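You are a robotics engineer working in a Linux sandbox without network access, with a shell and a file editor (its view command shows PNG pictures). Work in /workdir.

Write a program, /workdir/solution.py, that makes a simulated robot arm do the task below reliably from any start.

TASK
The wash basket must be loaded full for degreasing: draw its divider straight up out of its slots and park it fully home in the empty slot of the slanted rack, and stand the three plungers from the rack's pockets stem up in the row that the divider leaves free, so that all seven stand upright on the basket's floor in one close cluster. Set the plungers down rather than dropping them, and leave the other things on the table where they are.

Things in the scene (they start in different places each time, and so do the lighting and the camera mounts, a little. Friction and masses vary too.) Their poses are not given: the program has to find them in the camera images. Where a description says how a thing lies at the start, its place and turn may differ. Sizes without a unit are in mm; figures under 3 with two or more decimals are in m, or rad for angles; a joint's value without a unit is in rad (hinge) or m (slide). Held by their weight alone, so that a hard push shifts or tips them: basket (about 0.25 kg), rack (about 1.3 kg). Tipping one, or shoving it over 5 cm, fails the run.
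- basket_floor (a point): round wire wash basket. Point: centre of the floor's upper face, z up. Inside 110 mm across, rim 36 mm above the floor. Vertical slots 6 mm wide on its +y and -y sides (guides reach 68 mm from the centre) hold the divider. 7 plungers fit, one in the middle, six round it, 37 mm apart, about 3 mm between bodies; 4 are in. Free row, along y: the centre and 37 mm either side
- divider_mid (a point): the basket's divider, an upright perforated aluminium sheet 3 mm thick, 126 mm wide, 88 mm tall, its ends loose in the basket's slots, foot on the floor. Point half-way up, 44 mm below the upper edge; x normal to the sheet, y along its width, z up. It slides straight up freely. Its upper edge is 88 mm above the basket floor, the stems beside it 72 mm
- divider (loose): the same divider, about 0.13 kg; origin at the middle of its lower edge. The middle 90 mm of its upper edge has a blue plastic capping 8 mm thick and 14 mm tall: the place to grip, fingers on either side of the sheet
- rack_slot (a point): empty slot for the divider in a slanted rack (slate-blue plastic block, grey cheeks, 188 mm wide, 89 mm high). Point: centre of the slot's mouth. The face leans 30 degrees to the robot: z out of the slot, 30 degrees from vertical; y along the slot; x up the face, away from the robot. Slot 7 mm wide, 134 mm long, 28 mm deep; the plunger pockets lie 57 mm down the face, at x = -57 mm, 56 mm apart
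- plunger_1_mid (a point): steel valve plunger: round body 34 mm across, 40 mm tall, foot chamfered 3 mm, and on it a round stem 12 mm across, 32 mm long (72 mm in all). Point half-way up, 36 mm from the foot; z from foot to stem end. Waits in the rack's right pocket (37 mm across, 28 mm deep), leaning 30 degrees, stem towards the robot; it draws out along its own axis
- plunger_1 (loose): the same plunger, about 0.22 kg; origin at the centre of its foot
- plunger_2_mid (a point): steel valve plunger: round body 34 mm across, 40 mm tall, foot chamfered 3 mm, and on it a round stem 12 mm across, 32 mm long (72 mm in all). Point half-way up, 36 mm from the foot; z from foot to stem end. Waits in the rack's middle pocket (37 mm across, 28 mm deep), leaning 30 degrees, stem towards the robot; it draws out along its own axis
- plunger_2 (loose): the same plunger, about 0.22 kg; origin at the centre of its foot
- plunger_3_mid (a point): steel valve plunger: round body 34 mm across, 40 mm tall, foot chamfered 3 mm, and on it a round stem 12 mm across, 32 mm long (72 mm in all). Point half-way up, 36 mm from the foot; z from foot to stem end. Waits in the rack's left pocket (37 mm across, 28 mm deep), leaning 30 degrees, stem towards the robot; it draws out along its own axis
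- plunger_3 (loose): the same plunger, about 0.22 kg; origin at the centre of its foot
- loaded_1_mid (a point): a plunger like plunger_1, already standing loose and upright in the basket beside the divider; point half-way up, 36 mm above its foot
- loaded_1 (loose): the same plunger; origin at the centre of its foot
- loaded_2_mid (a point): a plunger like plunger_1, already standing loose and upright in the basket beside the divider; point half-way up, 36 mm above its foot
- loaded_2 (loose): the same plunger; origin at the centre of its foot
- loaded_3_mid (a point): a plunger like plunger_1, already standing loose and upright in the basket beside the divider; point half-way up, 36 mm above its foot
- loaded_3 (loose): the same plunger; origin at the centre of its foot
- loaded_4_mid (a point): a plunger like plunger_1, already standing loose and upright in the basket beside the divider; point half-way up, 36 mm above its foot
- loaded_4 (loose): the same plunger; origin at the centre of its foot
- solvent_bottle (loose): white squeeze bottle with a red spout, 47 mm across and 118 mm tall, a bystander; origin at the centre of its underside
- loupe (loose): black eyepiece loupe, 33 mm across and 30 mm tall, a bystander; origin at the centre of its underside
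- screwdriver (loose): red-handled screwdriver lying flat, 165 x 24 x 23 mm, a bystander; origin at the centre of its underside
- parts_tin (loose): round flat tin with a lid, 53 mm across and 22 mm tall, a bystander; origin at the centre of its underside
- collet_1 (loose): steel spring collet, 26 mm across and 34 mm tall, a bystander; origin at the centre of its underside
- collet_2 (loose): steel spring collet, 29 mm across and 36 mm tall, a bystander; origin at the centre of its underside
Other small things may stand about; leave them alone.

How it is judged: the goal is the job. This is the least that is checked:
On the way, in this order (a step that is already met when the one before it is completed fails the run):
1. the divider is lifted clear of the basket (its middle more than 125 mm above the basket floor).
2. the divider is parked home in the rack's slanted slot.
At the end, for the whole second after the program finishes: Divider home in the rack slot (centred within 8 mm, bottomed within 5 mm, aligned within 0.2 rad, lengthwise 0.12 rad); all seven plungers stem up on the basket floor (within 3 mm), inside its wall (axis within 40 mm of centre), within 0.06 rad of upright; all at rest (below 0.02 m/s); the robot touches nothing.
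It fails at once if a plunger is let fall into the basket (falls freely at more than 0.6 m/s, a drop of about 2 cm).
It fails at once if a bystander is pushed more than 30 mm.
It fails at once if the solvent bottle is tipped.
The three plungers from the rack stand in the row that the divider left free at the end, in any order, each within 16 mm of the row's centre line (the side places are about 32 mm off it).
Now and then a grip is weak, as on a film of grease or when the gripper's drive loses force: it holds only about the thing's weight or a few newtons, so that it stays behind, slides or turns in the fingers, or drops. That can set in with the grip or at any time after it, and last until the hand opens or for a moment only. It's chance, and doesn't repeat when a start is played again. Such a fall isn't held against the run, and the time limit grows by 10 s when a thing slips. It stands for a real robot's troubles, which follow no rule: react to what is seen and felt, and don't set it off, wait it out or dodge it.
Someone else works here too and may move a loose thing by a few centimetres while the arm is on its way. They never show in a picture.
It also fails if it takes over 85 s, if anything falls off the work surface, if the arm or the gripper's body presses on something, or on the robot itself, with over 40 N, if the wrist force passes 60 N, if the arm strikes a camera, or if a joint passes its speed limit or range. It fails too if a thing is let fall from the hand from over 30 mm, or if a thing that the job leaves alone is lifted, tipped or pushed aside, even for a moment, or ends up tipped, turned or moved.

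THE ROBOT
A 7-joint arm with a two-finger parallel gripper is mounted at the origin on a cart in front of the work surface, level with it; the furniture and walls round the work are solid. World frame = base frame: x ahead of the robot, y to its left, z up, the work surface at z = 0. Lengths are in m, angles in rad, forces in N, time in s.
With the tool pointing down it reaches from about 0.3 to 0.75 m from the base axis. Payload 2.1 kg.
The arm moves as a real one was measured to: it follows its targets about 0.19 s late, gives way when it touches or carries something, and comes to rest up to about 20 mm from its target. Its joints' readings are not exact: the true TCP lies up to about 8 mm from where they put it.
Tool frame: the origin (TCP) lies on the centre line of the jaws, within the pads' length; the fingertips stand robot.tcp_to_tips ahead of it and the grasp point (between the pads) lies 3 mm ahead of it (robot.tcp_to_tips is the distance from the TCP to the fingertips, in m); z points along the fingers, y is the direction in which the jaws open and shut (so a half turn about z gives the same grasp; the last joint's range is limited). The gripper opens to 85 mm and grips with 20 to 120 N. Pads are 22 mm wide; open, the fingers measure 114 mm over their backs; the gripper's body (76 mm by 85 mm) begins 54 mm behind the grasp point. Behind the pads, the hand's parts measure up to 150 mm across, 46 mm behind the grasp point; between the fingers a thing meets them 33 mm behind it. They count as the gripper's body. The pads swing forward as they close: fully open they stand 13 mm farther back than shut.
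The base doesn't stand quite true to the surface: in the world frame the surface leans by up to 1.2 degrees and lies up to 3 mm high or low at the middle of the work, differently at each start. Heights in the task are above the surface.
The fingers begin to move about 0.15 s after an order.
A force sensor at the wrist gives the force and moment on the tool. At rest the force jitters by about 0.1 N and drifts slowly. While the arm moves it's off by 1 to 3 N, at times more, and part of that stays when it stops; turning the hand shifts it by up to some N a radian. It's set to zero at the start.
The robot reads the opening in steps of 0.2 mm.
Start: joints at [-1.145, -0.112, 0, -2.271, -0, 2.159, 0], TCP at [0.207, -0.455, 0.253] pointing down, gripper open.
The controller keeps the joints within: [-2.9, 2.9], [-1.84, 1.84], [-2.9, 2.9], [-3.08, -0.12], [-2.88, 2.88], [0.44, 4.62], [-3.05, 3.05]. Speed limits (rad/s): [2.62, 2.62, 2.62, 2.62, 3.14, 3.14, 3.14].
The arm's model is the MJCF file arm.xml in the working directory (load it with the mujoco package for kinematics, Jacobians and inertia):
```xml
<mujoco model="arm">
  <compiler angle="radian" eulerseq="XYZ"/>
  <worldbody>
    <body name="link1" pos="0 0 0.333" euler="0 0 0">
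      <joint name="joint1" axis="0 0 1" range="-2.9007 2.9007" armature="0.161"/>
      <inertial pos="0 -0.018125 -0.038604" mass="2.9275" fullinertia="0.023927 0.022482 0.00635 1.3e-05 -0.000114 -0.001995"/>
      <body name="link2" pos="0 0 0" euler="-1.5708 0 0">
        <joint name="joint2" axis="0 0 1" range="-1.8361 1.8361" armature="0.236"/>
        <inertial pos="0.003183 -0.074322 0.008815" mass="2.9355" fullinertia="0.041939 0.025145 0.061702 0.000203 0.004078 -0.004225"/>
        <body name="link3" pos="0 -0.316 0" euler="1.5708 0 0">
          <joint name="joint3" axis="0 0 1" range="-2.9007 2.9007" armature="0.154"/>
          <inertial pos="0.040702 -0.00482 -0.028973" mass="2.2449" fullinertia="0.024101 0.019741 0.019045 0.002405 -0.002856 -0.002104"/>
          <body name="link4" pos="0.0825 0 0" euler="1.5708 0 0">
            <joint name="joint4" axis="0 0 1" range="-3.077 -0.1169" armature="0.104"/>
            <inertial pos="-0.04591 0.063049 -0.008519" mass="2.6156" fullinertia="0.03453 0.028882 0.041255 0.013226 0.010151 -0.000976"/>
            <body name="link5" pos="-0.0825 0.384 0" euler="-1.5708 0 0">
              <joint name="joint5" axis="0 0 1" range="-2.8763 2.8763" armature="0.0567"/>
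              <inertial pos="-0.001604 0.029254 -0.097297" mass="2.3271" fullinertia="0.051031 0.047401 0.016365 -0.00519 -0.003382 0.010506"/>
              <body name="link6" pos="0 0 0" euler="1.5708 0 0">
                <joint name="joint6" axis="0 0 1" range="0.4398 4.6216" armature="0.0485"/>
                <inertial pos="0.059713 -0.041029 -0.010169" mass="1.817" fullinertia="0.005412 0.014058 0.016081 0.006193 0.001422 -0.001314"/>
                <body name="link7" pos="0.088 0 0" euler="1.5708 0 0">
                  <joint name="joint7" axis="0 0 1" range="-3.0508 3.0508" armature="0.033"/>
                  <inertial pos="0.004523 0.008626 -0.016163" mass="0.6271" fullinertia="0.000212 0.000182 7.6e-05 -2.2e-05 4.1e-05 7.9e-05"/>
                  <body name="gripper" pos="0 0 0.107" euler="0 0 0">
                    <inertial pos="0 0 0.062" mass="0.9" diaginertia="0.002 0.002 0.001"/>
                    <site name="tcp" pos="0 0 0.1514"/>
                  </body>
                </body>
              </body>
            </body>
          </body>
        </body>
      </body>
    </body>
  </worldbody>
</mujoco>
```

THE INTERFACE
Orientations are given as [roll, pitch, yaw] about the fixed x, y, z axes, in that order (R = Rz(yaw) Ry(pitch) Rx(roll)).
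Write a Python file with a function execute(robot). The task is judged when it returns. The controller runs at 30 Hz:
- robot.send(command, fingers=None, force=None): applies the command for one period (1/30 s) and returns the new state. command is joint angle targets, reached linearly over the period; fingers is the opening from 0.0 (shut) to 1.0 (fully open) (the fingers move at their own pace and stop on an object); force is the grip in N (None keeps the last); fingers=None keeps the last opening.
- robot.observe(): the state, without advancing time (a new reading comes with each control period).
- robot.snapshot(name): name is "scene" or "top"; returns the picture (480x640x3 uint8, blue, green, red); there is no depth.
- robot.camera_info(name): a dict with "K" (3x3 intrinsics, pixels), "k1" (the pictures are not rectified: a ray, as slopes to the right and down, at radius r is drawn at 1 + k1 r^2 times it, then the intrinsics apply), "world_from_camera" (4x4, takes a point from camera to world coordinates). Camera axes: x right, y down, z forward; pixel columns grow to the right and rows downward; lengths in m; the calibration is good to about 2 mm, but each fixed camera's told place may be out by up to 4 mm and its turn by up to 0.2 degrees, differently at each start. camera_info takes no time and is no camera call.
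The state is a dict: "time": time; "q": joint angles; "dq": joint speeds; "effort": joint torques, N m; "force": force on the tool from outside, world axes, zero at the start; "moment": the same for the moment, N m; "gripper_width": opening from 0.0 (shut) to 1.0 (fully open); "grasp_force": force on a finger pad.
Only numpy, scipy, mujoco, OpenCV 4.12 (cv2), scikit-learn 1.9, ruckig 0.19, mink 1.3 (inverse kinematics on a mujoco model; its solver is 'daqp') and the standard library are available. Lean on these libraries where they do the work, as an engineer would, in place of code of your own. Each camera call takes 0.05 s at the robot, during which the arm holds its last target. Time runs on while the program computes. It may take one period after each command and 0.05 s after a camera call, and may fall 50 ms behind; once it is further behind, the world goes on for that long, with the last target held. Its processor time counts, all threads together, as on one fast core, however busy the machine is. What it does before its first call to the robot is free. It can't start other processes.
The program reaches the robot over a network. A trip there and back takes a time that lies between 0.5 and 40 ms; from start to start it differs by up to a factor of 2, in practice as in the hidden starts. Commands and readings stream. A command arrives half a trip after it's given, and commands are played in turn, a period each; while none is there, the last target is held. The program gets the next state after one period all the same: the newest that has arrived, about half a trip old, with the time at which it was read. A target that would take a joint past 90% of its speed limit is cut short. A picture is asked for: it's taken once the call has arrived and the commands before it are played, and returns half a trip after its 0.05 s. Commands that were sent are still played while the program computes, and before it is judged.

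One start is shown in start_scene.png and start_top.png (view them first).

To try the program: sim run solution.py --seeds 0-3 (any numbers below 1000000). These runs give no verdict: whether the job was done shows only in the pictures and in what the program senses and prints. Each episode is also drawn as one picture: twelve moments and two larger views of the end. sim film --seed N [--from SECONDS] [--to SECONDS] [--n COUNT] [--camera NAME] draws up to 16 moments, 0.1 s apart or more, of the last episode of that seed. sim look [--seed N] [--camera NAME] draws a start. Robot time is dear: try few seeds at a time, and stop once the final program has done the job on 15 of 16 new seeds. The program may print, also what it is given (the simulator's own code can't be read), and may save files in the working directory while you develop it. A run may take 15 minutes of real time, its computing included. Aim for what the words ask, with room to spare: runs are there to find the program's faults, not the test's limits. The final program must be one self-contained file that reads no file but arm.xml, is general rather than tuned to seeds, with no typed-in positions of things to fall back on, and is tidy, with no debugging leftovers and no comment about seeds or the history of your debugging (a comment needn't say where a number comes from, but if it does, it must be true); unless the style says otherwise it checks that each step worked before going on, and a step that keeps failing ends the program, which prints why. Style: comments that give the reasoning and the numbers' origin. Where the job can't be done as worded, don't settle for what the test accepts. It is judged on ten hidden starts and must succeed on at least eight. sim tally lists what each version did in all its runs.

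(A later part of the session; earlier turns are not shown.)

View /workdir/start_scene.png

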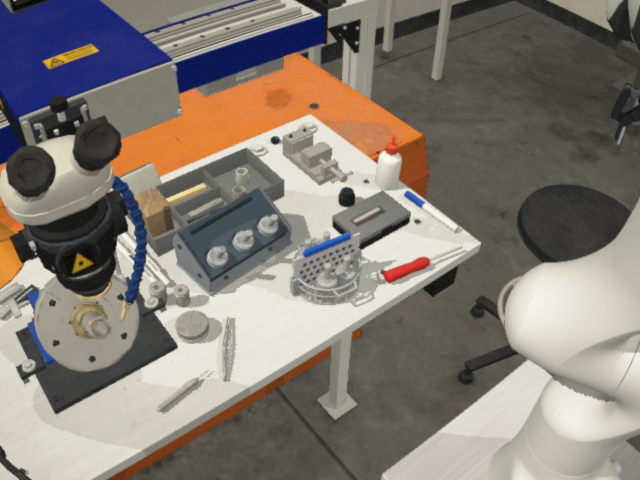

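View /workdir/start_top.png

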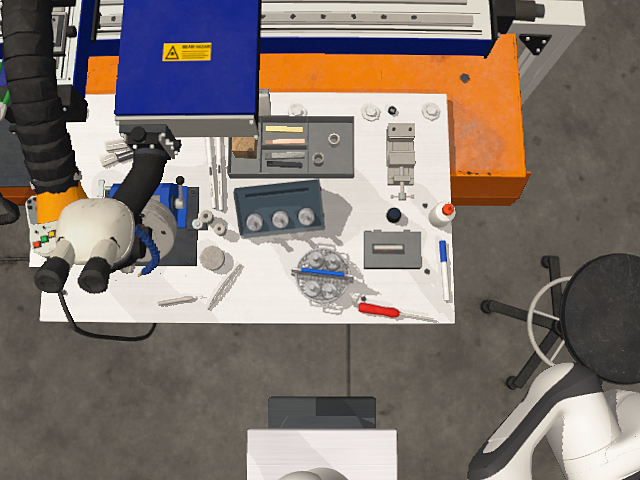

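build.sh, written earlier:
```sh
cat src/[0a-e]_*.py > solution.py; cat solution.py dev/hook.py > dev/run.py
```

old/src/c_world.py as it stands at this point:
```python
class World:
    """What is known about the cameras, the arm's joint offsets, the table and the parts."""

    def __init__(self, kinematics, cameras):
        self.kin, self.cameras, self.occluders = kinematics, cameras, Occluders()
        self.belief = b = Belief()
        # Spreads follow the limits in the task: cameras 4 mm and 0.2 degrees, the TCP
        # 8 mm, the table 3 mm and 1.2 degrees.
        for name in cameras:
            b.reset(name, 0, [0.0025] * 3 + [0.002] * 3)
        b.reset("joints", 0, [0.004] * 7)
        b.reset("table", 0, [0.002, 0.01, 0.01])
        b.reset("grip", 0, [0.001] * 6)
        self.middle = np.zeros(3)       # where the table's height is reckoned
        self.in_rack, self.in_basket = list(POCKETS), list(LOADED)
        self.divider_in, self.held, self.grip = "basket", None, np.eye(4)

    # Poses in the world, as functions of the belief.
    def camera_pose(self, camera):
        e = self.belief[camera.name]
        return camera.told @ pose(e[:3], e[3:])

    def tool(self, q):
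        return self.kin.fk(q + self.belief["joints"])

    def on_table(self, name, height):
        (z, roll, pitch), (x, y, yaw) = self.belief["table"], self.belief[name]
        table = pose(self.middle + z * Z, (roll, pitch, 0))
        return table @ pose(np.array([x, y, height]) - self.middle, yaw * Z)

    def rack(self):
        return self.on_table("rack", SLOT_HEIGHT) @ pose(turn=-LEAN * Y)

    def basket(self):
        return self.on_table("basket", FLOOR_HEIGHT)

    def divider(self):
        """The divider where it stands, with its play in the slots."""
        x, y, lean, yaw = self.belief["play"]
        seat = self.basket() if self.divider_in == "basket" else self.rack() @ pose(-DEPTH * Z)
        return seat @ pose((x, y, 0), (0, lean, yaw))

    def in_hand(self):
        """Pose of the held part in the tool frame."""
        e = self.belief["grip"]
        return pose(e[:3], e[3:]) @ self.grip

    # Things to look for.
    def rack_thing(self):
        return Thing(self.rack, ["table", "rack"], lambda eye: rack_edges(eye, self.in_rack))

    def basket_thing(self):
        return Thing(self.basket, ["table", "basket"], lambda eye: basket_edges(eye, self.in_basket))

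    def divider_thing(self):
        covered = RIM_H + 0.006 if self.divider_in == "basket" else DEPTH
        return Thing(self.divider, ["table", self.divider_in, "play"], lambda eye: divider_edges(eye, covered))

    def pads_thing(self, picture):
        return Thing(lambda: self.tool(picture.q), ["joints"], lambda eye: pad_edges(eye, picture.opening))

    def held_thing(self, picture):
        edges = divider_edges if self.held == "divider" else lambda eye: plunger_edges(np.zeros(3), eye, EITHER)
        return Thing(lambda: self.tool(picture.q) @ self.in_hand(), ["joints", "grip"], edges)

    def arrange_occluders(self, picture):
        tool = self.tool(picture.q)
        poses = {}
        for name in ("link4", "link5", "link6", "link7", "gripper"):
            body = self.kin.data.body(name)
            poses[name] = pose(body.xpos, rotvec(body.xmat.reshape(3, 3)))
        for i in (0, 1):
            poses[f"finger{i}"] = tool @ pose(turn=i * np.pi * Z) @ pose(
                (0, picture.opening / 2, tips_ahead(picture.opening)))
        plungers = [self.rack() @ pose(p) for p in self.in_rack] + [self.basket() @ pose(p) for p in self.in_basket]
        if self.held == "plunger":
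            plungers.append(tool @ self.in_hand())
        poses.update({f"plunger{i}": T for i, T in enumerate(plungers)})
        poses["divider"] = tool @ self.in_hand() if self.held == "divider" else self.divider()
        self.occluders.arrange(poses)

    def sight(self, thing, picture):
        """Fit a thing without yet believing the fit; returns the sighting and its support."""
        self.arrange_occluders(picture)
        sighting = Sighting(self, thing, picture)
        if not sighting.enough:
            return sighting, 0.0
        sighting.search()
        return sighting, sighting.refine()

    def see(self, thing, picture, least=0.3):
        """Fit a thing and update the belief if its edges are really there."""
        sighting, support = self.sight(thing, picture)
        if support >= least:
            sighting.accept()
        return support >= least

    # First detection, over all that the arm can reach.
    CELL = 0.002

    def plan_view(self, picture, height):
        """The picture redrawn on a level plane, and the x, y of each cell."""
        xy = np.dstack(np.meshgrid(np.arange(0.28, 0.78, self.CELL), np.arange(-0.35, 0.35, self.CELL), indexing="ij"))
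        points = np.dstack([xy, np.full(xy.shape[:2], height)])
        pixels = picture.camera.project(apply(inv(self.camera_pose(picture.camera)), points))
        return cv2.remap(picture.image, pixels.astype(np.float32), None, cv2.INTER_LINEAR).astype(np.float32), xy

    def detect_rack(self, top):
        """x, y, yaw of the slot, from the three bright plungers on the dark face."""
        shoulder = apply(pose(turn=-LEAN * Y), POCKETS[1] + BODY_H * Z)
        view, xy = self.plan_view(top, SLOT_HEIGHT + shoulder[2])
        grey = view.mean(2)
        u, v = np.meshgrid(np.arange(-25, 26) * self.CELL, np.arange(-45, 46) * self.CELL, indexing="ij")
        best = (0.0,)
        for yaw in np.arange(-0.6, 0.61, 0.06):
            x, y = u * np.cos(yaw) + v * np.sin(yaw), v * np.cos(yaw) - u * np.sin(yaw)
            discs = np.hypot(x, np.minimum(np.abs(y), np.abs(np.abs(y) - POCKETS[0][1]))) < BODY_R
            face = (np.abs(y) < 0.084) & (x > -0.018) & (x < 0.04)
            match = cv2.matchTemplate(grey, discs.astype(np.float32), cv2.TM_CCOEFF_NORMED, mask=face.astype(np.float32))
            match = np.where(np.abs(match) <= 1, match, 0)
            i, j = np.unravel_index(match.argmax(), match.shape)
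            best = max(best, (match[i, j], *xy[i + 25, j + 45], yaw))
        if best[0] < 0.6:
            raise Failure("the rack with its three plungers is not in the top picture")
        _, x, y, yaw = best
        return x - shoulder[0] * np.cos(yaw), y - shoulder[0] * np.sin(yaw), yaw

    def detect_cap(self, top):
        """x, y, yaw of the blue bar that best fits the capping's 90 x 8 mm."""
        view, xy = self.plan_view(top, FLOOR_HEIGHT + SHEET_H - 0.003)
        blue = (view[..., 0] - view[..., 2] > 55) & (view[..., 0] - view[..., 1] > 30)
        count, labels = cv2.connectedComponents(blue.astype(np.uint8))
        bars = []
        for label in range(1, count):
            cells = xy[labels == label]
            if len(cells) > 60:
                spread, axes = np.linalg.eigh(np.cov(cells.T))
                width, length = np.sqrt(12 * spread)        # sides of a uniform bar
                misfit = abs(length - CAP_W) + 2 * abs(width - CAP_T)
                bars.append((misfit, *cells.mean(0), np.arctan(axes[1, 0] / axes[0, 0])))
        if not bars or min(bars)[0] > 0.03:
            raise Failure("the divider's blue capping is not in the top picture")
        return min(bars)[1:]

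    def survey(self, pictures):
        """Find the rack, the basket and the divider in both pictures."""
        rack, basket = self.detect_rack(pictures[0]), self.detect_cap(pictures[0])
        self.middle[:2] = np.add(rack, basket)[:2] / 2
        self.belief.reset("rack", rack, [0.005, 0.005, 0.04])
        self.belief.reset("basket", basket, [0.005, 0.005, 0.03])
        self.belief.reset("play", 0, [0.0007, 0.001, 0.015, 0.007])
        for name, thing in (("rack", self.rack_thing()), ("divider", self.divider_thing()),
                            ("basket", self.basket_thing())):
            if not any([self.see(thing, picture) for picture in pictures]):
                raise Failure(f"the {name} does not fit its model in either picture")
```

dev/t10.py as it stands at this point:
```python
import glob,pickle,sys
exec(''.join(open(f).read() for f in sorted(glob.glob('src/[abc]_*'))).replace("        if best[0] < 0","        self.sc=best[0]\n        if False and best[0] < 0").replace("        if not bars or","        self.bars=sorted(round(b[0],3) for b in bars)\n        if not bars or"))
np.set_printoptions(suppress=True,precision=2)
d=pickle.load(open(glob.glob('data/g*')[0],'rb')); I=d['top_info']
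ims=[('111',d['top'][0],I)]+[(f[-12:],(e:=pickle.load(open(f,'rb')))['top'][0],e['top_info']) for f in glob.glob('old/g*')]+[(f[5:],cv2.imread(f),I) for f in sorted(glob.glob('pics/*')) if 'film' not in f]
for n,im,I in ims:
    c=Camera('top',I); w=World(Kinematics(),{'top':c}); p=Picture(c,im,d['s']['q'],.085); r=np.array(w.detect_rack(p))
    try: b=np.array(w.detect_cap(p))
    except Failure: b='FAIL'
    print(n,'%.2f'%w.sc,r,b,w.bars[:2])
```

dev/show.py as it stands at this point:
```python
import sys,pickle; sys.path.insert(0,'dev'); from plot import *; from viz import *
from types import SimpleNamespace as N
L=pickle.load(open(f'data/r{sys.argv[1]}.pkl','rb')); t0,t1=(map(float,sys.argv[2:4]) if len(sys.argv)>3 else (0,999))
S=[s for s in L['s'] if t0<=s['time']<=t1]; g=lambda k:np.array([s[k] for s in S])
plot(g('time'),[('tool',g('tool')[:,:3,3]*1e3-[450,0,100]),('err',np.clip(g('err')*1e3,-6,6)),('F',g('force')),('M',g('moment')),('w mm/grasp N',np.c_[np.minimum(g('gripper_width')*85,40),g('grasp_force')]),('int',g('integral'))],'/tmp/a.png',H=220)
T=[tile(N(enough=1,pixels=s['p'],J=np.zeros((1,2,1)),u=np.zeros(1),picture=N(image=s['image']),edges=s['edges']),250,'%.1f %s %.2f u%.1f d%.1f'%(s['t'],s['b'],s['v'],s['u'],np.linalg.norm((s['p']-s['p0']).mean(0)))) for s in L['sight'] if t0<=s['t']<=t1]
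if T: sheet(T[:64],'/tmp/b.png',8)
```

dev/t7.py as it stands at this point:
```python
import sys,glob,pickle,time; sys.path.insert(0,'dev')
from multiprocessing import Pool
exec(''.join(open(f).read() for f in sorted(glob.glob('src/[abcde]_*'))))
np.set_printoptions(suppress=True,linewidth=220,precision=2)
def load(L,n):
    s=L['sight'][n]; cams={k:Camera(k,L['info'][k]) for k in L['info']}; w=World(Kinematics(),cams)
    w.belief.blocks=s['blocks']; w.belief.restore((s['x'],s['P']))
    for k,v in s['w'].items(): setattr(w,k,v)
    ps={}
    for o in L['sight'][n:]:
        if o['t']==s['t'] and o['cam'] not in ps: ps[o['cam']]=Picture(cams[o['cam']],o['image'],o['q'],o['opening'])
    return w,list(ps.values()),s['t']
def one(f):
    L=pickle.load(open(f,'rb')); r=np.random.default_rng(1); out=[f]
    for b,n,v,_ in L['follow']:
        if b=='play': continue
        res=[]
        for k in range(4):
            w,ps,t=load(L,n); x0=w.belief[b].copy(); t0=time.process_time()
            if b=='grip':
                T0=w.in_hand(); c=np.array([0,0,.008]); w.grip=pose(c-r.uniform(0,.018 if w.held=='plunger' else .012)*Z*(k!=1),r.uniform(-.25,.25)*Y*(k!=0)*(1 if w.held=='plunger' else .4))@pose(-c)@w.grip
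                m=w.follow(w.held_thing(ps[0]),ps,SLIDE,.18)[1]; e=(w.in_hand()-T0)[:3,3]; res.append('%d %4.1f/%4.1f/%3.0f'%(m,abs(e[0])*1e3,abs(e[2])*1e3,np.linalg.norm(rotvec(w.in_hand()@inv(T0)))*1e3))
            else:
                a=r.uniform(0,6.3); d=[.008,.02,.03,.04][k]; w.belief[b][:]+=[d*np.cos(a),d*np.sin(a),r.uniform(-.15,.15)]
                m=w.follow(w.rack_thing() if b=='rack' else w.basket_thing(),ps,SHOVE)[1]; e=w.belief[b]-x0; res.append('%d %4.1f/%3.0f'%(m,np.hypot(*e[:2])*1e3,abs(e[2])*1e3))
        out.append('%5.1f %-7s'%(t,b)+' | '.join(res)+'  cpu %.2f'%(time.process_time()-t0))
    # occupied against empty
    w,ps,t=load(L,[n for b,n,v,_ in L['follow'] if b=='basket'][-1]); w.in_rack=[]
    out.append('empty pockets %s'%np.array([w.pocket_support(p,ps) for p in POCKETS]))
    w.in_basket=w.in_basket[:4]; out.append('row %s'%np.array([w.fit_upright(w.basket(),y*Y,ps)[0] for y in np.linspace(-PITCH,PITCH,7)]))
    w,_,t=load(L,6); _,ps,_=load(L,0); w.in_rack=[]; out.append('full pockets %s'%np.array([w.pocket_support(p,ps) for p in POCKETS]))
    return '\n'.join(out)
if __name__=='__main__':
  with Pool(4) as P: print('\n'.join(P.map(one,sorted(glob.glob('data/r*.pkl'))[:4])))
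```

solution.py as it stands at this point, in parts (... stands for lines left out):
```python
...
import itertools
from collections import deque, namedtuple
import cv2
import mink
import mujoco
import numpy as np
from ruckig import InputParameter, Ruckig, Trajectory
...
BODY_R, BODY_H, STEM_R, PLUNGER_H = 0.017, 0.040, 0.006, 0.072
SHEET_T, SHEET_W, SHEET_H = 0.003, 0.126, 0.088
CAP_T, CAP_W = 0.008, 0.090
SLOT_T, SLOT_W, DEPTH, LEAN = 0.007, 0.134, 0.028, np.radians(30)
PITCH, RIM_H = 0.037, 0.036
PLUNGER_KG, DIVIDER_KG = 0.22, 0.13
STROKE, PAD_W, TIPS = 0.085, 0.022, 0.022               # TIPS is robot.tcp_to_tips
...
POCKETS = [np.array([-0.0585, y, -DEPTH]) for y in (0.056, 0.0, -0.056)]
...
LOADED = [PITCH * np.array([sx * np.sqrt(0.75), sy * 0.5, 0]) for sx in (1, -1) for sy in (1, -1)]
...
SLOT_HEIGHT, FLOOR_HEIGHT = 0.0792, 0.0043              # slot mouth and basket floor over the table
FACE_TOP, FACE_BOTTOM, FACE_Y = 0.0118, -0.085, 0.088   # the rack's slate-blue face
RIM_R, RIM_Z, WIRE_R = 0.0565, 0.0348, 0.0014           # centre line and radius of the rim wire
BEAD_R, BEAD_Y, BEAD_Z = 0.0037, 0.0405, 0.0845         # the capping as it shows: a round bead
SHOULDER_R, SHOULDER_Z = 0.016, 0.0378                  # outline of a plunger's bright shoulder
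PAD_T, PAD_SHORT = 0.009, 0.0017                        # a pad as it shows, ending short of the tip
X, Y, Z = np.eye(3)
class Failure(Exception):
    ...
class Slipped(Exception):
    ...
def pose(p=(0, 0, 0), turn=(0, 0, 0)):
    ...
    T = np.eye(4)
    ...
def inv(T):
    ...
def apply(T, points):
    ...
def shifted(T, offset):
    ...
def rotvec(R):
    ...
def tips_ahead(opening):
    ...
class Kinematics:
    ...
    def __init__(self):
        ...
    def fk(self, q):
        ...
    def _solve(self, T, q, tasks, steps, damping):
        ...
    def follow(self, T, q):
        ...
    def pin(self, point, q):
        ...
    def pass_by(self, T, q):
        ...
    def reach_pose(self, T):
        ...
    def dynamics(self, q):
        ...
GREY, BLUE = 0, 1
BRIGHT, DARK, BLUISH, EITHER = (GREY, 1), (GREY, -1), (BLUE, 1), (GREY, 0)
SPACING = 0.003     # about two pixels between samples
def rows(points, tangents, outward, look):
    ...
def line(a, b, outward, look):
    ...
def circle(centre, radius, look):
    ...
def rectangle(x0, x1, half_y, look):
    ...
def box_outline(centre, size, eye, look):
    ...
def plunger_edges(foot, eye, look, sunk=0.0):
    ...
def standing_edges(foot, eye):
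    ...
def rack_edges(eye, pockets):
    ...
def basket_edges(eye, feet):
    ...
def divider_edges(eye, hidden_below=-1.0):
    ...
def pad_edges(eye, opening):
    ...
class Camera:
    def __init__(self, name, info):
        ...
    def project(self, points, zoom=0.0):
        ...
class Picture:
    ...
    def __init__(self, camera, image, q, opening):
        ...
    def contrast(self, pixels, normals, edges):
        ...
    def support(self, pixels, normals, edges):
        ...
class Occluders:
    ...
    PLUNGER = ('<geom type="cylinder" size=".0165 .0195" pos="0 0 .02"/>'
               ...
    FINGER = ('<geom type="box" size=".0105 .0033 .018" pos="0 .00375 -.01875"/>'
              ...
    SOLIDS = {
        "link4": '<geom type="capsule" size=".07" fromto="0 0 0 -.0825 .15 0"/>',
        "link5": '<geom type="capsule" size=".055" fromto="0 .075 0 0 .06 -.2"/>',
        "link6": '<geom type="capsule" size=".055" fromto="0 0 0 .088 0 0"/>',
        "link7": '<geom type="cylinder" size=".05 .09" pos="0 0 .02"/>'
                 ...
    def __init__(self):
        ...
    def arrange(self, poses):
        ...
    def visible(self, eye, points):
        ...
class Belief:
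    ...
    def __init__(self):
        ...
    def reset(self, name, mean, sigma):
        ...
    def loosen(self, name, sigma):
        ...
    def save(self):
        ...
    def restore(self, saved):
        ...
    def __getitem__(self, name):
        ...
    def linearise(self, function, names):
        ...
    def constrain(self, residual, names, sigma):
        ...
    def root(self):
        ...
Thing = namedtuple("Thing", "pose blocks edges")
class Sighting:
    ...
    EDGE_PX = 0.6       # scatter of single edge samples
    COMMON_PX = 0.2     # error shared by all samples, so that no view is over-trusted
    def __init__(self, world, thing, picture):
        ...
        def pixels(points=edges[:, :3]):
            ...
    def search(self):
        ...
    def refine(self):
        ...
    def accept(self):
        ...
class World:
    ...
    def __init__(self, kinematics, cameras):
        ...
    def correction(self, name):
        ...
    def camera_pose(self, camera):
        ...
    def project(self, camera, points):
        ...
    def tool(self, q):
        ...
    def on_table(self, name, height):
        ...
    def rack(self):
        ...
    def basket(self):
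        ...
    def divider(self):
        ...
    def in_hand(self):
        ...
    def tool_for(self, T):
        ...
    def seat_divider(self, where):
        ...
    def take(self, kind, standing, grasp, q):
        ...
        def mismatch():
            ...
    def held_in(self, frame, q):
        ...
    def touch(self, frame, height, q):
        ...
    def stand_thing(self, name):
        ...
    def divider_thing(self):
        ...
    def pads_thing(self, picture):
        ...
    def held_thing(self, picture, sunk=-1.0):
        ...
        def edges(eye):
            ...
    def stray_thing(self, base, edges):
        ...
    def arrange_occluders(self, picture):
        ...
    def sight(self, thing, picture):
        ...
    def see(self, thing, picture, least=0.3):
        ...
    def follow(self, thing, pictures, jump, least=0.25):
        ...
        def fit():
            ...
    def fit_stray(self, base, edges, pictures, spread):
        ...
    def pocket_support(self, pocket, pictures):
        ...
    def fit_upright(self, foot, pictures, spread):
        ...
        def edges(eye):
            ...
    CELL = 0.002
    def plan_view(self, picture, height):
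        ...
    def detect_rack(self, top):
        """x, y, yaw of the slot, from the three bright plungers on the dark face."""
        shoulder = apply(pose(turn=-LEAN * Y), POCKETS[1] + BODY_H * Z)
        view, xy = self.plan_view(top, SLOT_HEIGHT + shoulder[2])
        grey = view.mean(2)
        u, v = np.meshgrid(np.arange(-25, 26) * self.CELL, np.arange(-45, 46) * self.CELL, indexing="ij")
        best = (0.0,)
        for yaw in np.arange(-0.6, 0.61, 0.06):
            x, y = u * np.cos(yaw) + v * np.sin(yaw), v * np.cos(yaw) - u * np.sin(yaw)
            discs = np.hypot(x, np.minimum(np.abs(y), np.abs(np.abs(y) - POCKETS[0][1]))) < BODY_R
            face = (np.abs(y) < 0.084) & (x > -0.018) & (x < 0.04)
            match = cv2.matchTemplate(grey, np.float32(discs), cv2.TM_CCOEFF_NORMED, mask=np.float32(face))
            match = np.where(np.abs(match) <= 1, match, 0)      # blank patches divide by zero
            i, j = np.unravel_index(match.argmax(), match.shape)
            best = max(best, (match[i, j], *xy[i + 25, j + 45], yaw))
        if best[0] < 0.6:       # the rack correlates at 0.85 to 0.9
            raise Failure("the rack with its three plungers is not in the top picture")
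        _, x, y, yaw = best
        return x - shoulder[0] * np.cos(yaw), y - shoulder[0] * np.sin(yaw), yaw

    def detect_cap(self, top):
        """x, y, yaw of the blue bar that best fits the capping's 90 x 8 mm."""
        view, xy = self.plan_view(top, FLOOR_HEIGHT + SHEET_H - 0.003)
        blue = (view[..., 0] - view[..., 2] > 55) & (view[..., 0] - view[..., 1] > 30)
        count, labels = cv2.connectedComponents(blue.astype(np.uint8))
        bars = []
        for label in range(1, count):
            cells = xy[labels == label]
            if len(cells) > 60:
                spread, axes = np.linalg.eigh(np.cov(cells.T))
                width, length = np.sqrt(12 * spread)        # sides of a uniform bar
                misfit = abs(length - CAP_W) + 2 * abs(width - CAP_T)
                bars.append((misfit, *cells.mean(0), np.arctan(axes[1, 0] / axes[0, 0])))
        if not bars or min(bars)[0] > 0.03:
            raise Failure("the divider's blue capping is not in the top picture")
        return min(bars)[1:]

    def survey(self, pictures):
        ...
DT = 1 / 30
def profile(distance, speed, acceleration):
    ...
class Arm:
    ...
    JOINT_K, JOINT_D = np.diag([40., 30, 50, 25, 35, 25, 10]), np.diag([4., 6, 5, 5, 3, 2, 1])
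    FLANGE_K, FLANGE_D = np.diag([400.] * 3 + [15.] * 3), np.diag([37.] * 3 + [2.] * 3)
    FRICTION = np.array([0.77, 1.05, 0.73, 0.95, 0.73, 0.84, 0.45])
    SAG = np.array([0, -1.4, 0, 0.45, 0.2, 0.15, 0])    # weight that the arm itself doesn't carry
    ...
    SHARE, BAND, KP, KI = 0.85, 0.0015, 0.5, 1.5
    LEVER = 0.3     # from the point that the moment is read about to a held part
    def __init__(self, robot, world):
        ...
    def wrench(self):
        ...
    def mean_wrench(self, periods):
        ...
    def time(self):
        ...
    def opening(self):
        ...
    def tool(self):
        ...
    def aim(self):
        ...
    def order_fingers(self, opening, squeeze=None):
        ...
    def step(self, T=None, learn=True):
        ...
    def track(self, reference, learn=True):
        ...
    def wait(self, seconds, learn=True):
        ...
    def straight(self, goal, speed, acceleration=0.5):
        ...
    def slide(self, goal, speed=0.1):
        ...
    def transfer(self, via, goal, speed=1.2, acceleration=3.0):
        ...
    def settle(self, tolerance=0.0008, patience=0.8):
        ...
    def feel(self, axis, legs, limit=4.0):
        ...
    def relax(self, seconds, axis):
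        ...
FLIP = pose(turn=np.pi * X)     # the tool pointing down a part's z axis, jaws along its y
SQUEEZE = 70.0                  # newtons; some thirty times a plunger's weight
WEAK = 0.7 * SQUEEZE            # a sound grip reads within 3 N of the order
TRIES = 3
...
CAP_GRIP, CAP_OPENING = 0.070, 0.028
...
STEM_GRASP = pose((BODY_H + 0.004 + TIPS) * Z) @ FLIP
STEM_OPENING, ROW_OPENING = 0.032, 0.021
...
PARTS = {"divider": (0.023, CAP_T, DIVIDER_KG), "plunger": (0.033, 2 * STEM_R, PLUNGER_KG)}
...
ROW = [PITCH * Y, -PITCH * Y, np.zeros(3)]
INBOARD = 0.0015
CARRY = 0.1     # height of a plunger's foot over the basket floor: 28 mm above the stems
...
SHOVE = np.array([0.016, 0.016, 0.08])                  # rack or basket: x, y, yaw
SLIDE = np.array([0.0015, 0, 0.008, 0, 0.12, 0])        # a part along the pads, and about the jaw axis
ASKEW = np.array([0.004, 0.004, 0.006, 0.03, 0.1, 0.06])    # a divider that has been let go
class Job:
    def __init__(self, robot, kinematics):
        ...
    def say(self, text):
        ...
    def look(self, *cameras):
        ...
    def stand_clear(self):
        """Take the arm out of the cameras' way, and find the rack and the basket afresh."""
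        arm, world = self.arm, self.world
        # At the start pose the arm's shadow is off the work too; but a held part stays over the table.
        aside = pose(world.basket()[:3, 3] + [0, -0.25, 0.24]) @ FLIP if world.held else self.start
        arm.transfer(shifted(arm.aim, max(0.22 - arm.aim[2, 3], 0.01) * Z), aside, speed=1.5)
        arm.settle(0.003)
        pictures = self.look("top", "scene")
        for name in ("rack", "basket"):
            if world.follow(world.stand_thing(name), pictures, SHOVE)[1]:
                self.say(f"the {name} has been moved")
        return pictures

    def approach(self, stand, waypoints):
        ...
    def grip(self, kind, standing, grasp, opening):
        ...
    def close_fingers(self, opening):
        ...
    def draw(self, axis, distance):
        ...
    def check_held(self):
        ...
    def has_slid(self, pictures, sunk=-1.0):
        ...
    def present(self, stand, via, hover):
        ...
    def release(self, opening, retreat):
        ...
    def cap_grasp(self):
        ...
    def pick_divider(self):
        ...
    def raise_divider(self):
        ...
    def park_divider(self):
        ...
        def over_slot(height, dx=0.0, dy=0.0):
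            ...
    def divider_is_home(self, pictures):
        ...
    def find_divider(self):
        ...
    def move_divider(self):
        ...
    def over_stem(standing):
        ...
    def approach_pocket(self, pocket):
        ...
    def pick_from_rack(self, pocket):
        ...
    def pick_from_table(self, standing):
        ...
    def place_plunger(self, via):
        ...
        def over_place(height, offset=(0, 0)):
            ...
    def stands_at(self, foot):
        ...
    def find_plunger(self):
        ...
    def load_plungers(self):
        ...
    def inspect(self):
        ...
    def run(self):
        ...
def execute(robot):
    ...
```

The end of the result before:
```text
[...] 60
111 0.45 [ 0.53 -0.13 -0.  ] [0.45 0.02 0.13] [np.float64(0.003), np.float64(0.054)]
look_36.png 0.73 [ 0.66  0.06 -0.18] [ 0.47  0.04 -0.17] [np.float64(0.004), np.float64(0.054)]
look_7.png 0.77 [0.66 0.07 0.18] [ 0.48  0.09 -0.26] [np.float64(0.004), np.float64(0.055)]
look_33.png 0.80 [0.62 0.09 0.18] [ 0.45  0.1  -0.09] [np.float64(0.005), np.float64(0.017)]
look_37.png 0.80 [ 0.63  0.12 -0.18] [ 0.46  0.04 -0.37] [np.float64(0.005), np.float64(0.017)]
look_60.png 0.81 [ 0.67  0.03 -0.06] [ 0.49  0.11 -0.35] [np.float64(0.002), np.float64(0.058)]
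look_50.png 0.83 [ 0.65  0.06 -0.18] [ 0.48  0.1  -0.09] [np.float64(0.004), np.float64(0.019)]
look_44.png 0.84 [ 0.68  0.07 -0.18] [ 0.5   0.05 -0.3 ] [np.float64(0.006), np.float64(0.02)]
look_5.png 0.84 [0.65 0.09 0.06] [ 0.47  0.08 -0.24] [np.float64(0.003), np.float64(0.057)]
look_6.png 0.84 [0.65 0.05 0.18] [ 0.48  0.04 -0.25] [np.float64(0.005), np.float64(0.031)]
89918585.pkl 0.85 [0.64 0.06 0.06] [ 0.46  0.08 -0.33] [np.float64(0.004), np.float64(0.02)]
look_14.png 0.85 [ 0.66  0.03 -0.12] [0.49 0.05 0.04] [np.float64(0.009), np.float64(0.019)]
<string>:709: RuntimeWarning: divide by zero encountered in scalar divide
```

```bash
cd /workdir; python - <<'E'
def sub(f,*pairs):
    s=open(f).read()
    for a,b in pairs:
        assert a in s,a; s=s.replace(a,b)
    open(f,'w').write(s)
sub('src/c_world.py',
('''        """The picture redrawn on a level plane, and the x, y of each cell."""''','''        """The picture's blueness redrawn on a level plane, and the x, y of each cell.

        Blueness is taken as a share of the brightness, so that shadows hardly change it.
        """'''),
('''        return cv2.remap(picture.image, pixels.astype(np.float32), None, cv2.INTER_LINEAR).astype(np.float32), xy''',
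'''        b, g, r = cv2.split(cv2.remap(np.float32(picture.image), np.float32(pixels), None, cv2.INTER_LINEAR))
        return (b - r) / (b + g + r + 30), xy       # the 30 calms the noise of black things'''),
("from the three bright plungers on the dark face","from the three grey plungers on the slate-blue face"),
("        grey = view.mean(2)\n",""),("cv2.matchTemplate(grey,","cv2.matchTemplate(-view,"),
('''        blue = (view[..., 0] - view[..., 2] > 55) & (view[..., 0] - view[..., 1] > 30)
        count, labels = cv2.connectedComponents(blue.astype(np.uint8))''','''        # The capping's blueness is about 0.4, and that of the rack's face 0.1.
        count, labels = cv2.connectedComponents(np.uint8(view > 0.24))'''),
("np.arctan(axes[1, 0] / axes[0, 0])","np.arctan2(*(axes[::-1, 0] * np.copysign(1, axes[0, 0])))"))
E
sed -i 's/round(b\[0\],3) for/round(float(b[0]),3) for/' dev/t10.py
cat >> dev/t10.py <<'E'
    if n in('111','look_5.png','look_7.png'):
        v,xy=w.plan_view(p,.088); at=lambda x,y:v[int((x-.28)/.002)-1:int((x-.28)/.002)+2,int((y+.35)/.002)].max(); print('blue',at(*b[:2]),at(r[0]-.02,r[1]),file=sys.stderr)
E
python dev/t10.py > /tmp/o; sort -k2 -n /tmp/o | (head -8; tail -2); grep -c FAIL /tmp/o; python - <<'E'
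import re
R=[[float(x) for x in re.findall(r'-?\d+\.\d*',l.split(None,1)[1])] for l in open('/tmp/o')]
import numpy as np; A=np.array([r+[1]*(9-len(r)) for r in R]); print(A.min(0),A.max(0),(A[:,8]-A[:,7]).min())
E
```

```text
111 0.84 [ 0.66  0.02 -0.18] [0.45 0.02 0.12] [0.006, 0.054]
look_8.png 0.86 [ 0.64  0.08 -0.06] [ 0.47  0.12 -0.16] [0.011, 0.015]
look_14.png 0.87 [ 0.66  0.03 -0.12] [0.49 0.05 0.04] [0.016, 0.018]
look_22.png 0.87 [ 0.64  0.05 -0.06] [0.47 0.03 0.33] [0.011, 0.02]
look_26.png 0.87 [ 0.64  0.02 -0.12] [ 0.47  0.05 -0.33] [0.016, 0.067]
look_33.png 0.87 [0.63 0.1  0.18] [ 0.45  0.1  -0.08] [0.012, 0.02]
look_9.png 0.87 [ 0.64  0.07 -0.18] [0.46 0.05 0.05] [0.006, 0.053]
39088776.pkl 0.88 [ 0.61  0.05 -0.18] [0.46 0.07 0.32] [0.005, 0.056]
0
[ 0.84   0.61   0.01  -0.24   0.44  -0.    -0.41   0.002  0.013] [0.9   0.69  0.12  0.18  0.63  0.3   1.5   0.017 0.072] 0.0
blue 0.4633536 0.05091001
blue 0.43800607 0.08383517
blue 0.5117553 0.06092787
```

```bash
cd /workdir; python - <<'E'
def sub(f,*pairs):
    s=open(f).read()
    for a,b in pairs:
        assert a in s,a; s=s.replace(a,b)
    open(f,'w').write(s)
s=open('src/c_world.py').read()
a=s.index("    def detect_cap")
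s=s[:a]+'''    def detect_caps(self, top):
        """x, y, yaw of each blue bar that is roughly the capping's 90 x 8 mm."""
        view, xy = self.plan_view(top, FLOOR_HEIGHT + SHEET_H - 0.003)
        # The capping's blueness is 0.4 to 0.5, and that of the rack's face under 0.1.
        count, labels = cv2.connectedComponents(np.uint8(view > 0.27))
        bars = []
        for label in range(1, count):
            cells = xy[labels == label]
            if len(cells) > 60:
                spread, axes = np.linalg.eigh(np.cov(cells.T))
                width, length = np.sqrt(12 * spread)        # sides of a uniform bar
                if abs(length - CAP_W) < 0.025 and width < 3 * CAP_T:
                    normal = axes[:, 0] * np.copysign(1, axes[0, 0])
                    bars.append((*cells.mean(0), np.arctan2(normal[1], normal[0])))
        if not bars:
            raise Failure("the divider's blue capping is not in the top picture")
        return bars

    def survey(self, pictures):
        """Find the rack, the basket and the divider; the top picture comes first."""
        rack = self.detect_rack(pictures[0])
        self.belief.reset("rack", rack, [0.005, 0.005, 0.04])
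        self.seat_divider("basket")

        def suppose(bar):
            self.middle[:2] = np.add(rack, bar)[:2] / 2
            self.belief.reset("basket", bar, [0.005, 0.005, 0.03])

        def support(bar):
            suppose(bar)
            return sum(self.sight(thing, pictures[0])[1] for thing in (self.divider_thing(), self.stand_thing("basket")))

        # Other things are blue too; the capping is the bar with a basket round it.
        suppose(max(self.detect_caps(pictures[0]), key=support))
        for name, thing in (("rack", self.stand_thing("rack")), ("divider", self.divider_thing()),
                            ("basket", self.stand_thing("basket"))):
            if not any([self.see(thing, picture, least=0.22) for picture in pictures]):
                raise Failure(f"the {name} does not fit its model in either picture")


'''
s=s.replace("            return sum(self.sight(thing, pictures[0])[1] for thing in (self.divider_thing(), self.stand_thing(\"basket\")))","            things = self.divider_thing(), self.stand_thing(\"basket\")\n            return sum(self.sight(thing, pictures[0])[1] for thing in things)")
s=s.replace("# the rack correlates at 0.85 to 0.9","# in sample pictures the rack correlates at 0.84 to 0.9")
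open('src/c_world.py','w').write(s)
sub('src/e_job.py',("At the start pose the arm's shadow is off the work too; but a held part stays over the table.","At the start pose the arm shades the work least; but a held part stays over the table."))
E
cat > dev/t10.py <<'E'
import glob,pickle,sys,time
exec(''.join(open(f).read() for f in sorted(glob.glob('src/[abc]_*'))))
np.set_printoptions(suppress=True,precision=2,linewidth=200)
d=pickle.load(open(glob.glob('data/g*')[0],'rb')); I=d['top_info']; V=[]; old=World.sight
def sight(self,*a):
    s,v=old(self,*a); V.append(v); return s,v
World.sight=sight; R=[]
for f in sorted(glob.glob('pics/look*')):
    c=Camera('top',I); w=World(Kinematics(),{'top':c}); V.clear(); w.survey([Picture(c,cv2.imread(f),d['s']['q'],.085)])
    sc=sorted(np.reshape(V[:-3],(-1,2)).sum(1))[::-1]+[0]; R.append([*V[-3:],*sc[:2],len(sc)-1,*w.belief['basket']])
print(np.min(R,0),np.max(R,0),sep='\n')
for f in glob.glob('data/g*')+glob.glob('old/g*'):
    d=pickle.load(open(f,'rb')); cams={n:Camera(n,d[n+'_info']) for n in('top','scene')}; w=World(Kinematics(),cams); V.clear()
    w.survey([Picture(cams[n],d[n][0],d['s']['q'],.085) for n in cams]); print(np.array(V[-6:]),w.belief['basket']*1e3)
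E
python dev/t10.py; sh dev/build.sh; awk 'length>120' solution.py; sim run solution.py --seeds 111
```

```text
seed 111: ran (56.09 s, 0.71 s of it while the program computed)
  peaks (forces smoothed over 0.04 s; joint_speed as a share of its limit): {'wrist_N': 7.0, 'joint_speed': 0.58}
  printed:
      7.0 s  divider drawn
     15.2 s  divider parked
     20.5 s  the plunger has shifted in the fingers
     26.5 s  5 plungers in the basket
     31.6 s  the grip on the plunger is weak; gripping again
     40.6 s  6 plungers in the basket
     47.1 s  the grip on the plunger has sagged to 31 N
     52.3 s  7 plungers in the basket
     54.5 s  stopped: not all seven plungers are seen upright in the basket
seed 111 drawn, picture: /workdir/pics/film_44_111.png
1 run
Traceback (most recent call last):
  File "/workdir/dev/t10.py", line 9, in <module>
    c=Camera('top',I); w=World(Kinematics(),{'top':c}); V.clear(); w.survey([Picture(c,cv2.imread(f),d['s']['q'],.085)])
                                                                   ~~~~~~~~^^^^^^^^^^^^^^^^^^^^^^^^^^^^^^^^^^^^^^^^^^^^^
  File "<string>", line 733, in survey
  File "<string>", line 714, in detect_caps
Failure: the divider's blue capping is not in the top picture
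```

```bash
cd /workdir; cat > dev/t11.py <<'E'
exec(open('dev/t10.py').read().split('for f in sorted(glob.glob(\'pics')[0]); T=[]
for f in sorted(glob.glob('pics/look*')):
    c=Camera('top',I); w=World(Kinematics(),{'top':c}); p=Picture(c,cv2.imread(f),d['s']['q'],.085)
    try: w.detect_caps(p)
    except Failure:
        v,xy=w.plan_view(p,.088); print(f); T.append(np.hstack([cv2.resize(p.image[200:350,220:420],(700,500),interpolation=2),cv2.resize(cv2.cvtColor(np.uint8(np.clip(v[::-1,::-1]*500,0,255)),8),(700,500),interpolation=0)]))
cv2.imwrite('/tmp/a.png',np.vstack(T[:3]))
E
python dev/t11.py
```

View /tmp/a.png

View /workdir/pics/film_44_111.png

```text
pics/look_14.png
pics/look_26.png
```

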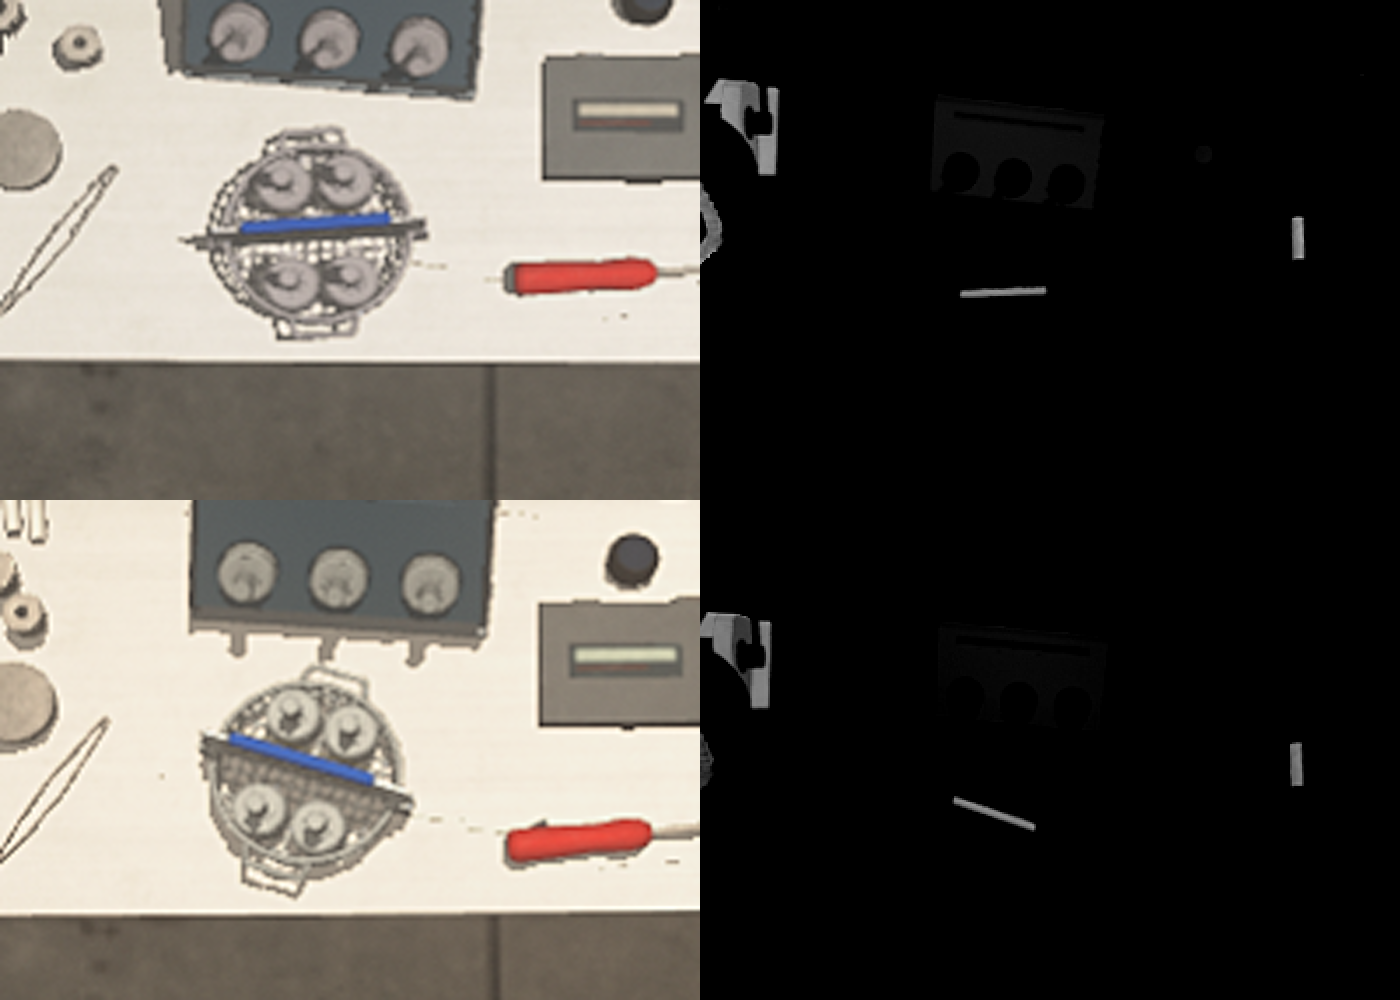

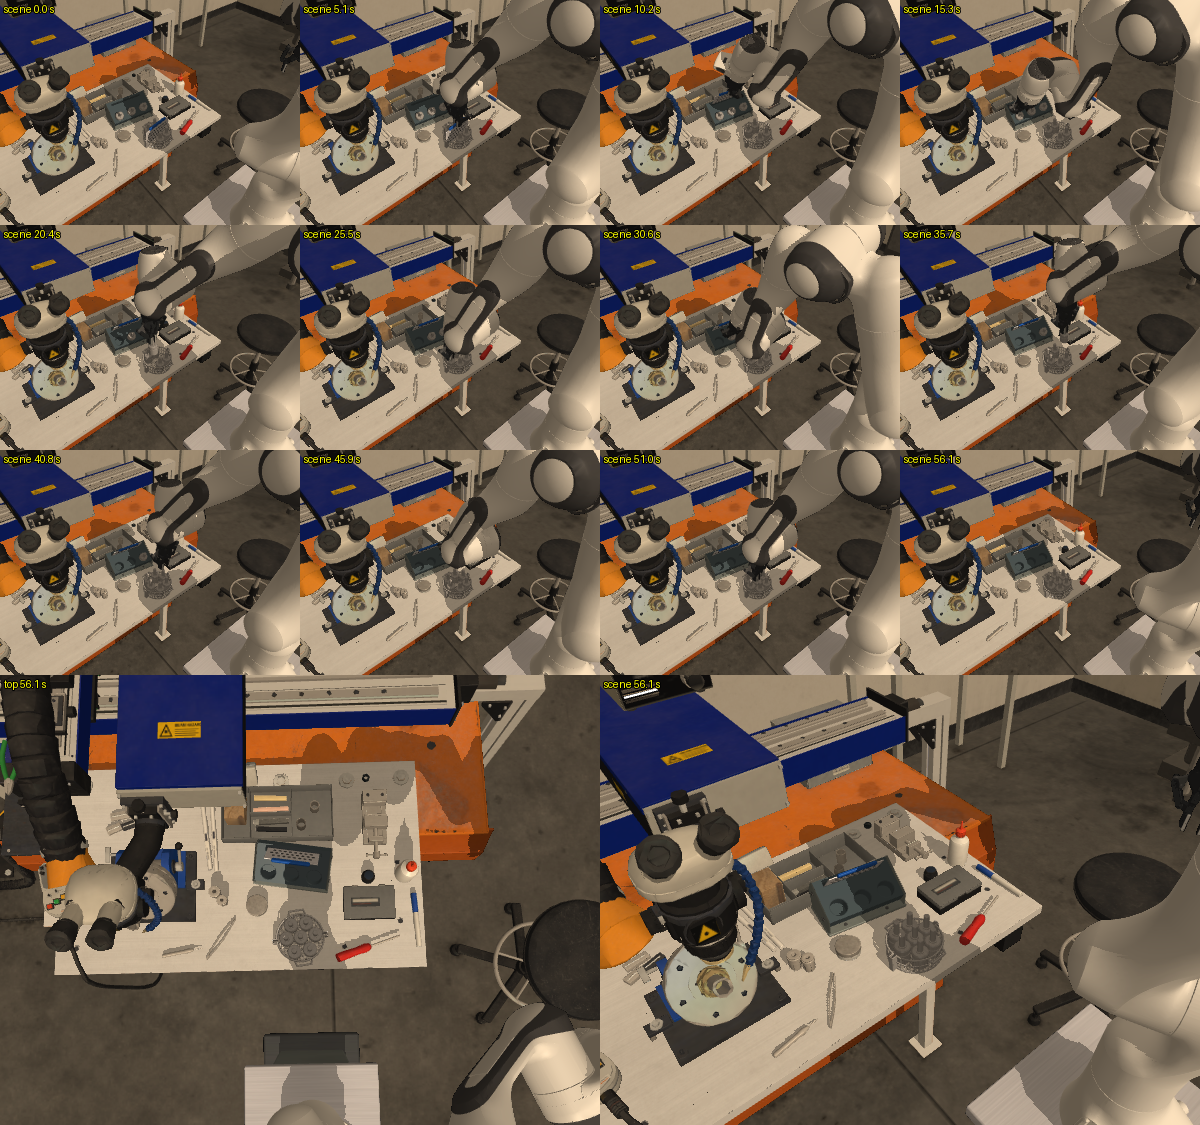

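```bash
cd /workdir; python - <<'E'
s=open('src/c_world.py').read()
a=s.index("        # The capping's blueness"); b=s.index("        if not bars:")
s=s[:a]+'''        bars = []
        # The capping's blueness is 0.27 in hazy light and up to 0.5; the rack's is about 0.1.
        for threshold in (0.16, 0.27):
            count, labels = cv2.connectedComponents(np.uint8(view > threshold))
            for cells in (xy[labels == label] for label in range(1, count)):
                if len(cells) < 60:
                    continue
                spread, axes = np.linalg.eigh(np.cov(cells.T))
                width, length = np.sqrt(12 * np.abs(spread))    # sides of a uniform bar
                if abs(length - CAP_W) < 0.025 and width < 3 * CAP_T:
                    normal = axes[:, 0] * np.copysign(1, axes[0, 0])
                    bars.append((*cells.mean(0), np.arctan2(normal[1], normal[0])))
'''+s[b:]
open('src/c_world.py','w').write(s)
E
python dev/t10.py
cat > dev/t12.py <<'E'
exec(open('dev/t7.py').read().split('def one')[0])
def rat(w,foot,ps):
    s,f=w.fit_upright(foot,ps,.0025); d=np.mean([w.fit_upright(f+.008*o,ps,.001)[0] for o in (X,-X,Y,-Y)]); return '%.2f/%.1f'%(s,s/d)
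d=pickle.load(open(glob.glob('data/g*')[0],'rb')); cams={n:Camera(n,d[n+'_info']) for n in('top','scene')}; w=World(Kinematics(),cams)
ps=[Picture(cams[n],d[n][0],d['s']['q'],.085) for n in cams]; w.survey(ps); print('111',*[rat(w,f,ps) for f in LOADED],'empty',*[rat(w,f,ps) for f in ROW])
for f in glob.glob('old/r*.pkl')+glob.glob('data/r*.pkl'):
    L=pickle.load(open(f,'rb')); seen=set()
    for b,n,v,_ in L['follow']:
        if b=='basket' and len(v)>=4 and L['sight'][n]['t'] not in seen:
            w,ps,t=load(L,n); seen.add(t); full=list(w.in_basket); print(f,'%.0f'%t,*[rat(w,x,ps) for x in full],'empty',*[rat(w,x,ps) for x in ROW if min(np.linalg.norm(x-p) for p in full)>.015])
E
python dev/t12.py
```

```text
[ 0.56  0.9   0.46  1.36  0.45  2.    0.44 -0.   -0.41]
[0.72 0.95 0.68 1.63 1.62 4.   0.5  0.14 0.39]
[0.5  0.53 0.92 0.74 0.42 0.44] [452.95  14.01 132.11]
[0.65 0.64 0.93 0.76 0.62 0.58] [ 461.56   84.78 -330.35]
[0.61 0.61 0.94 0.8  0.6  0.64] [457.68  68.68 320.12]
[0.67 0.64 0.92 0.74 0.59 0.62] [463.4   74.18 298.96]
[0.71 0.61 0.95 0.79 0.62 0.64] [ 484.26   35.32 -339.39]
[0.68 0.64 0.93 0.75 0.56 0.64] [456.51  49.76  68.58]
[0.66 0.59 0.94 0.76 0.6  0.58] [ 472.55   34.41 -389.94]
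[0.69 0.6  0.94 0.8  0.6  0.65] [ 462.39  117.12 -225.24]
[0.72 0.61 0.95 0.78 0.58 0.65] [453.88  68.27 150.34]
111 0.26/0.9 0.27/1.0 0.37/1.0 0.37/1.0 empty 0.25/1.1 0.16/0.9 0.19/1.0
old/r68842.pkl 55 0.49/1.2 0.48/1.0 0.58/1.1 0.23/1.7 0.57/1.0 0.38/1.5 0.53/1.0 empty
old/r67389.pkl 9 0.58/1.1 0.56/1.0 0.64/1.0 0.66/1.0 empty 0.12/0.7 0.15/0.9 0.14/0.9
old/r67389.pkl 42 0.61/1.0 0.61/1.0 0.62/1.0 0.62/1.0 0.62/1.0 empty 0.32/1.2 0.27/1.4
old/r67389.pkl 67 0.61/1.1 0.59/1.0 0.69/1.0 0.68/1.0 0.62/1.0 0.59/1.0 0.62/1.0 empty
old/r80045.pkl 53 0.63/1.0 0.60/1.1 0.66/1.0 0.63/1.0 0.69/1.0 0.64/1.0 0.67/1.0 empty
old/r08469.pkl 59 0.52/1.0 0.56/1.1 0.61/1.0 0.60/1.0 0.57/1.0 0.53/1.0 0.57/1.0 empty
old/r69681.pkl 5 0.17/1.2 0.13/1.4 0.25/1.3 0.22/1.1 empty 0.77/1.4 0.20/1.2 0.83/1.5
old/r69681.pkl 37 0.63/1.0 0.61/1.0 0.71/1.0 0.59/1.0 0.70/1.0 empty 0.31/1.3 0.31/1.5
old/r69681.pkl 46 0.68/1.1 0.18/0.8 0.17/1.0 0.17/1.3 0.22/0.9 empty 0.39/1.3 0.60/1.2
old/r69681.pkl 67 0.63/1.0 0.62/1.0 0.71/1.0 0.70/1.0 0.70/1.0 0.64/1.0 0.69/1.0 empty
old/r91996.pkl 43 0.58/1.1 0.62/1.0 0.70/1.0 0.54/1.1 0.62/1.0 empty 0.29/1.1 0.27/1.3
old/r91996.pkl 69 0.52/1.2 0.61/1.0 0.64/1.0 0.59/1.1 0.61/1.0 0.55/1.0 0.64/1.0 empty
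old/r44997.pkl 54 0.66/1.1 0.60/1.0 0.68/1.1 0.68/1.1 0.71/1.0 0.64/1.0 0.69/1.0 empty
old/r09463.pkl 53 0.50/1.0 0.54/1.1 0.61/1.0 0.48/1.1 0.59/1.0 0.61/1.0 0.63/1.0 empty
data/r26440.pkl 41 0.64/1.0 0.58/1.0 0.71/1.1 0.56/1.3 0.64/1.0 empty 0.59/1.0 0.23/1.2
data/r26440.pkl 56 0.64/1.0 0.56/1.0 0.67/1.0 0.63/1.3 0.64/1.0 0.64/1.0 0.67/1.0 empty
```

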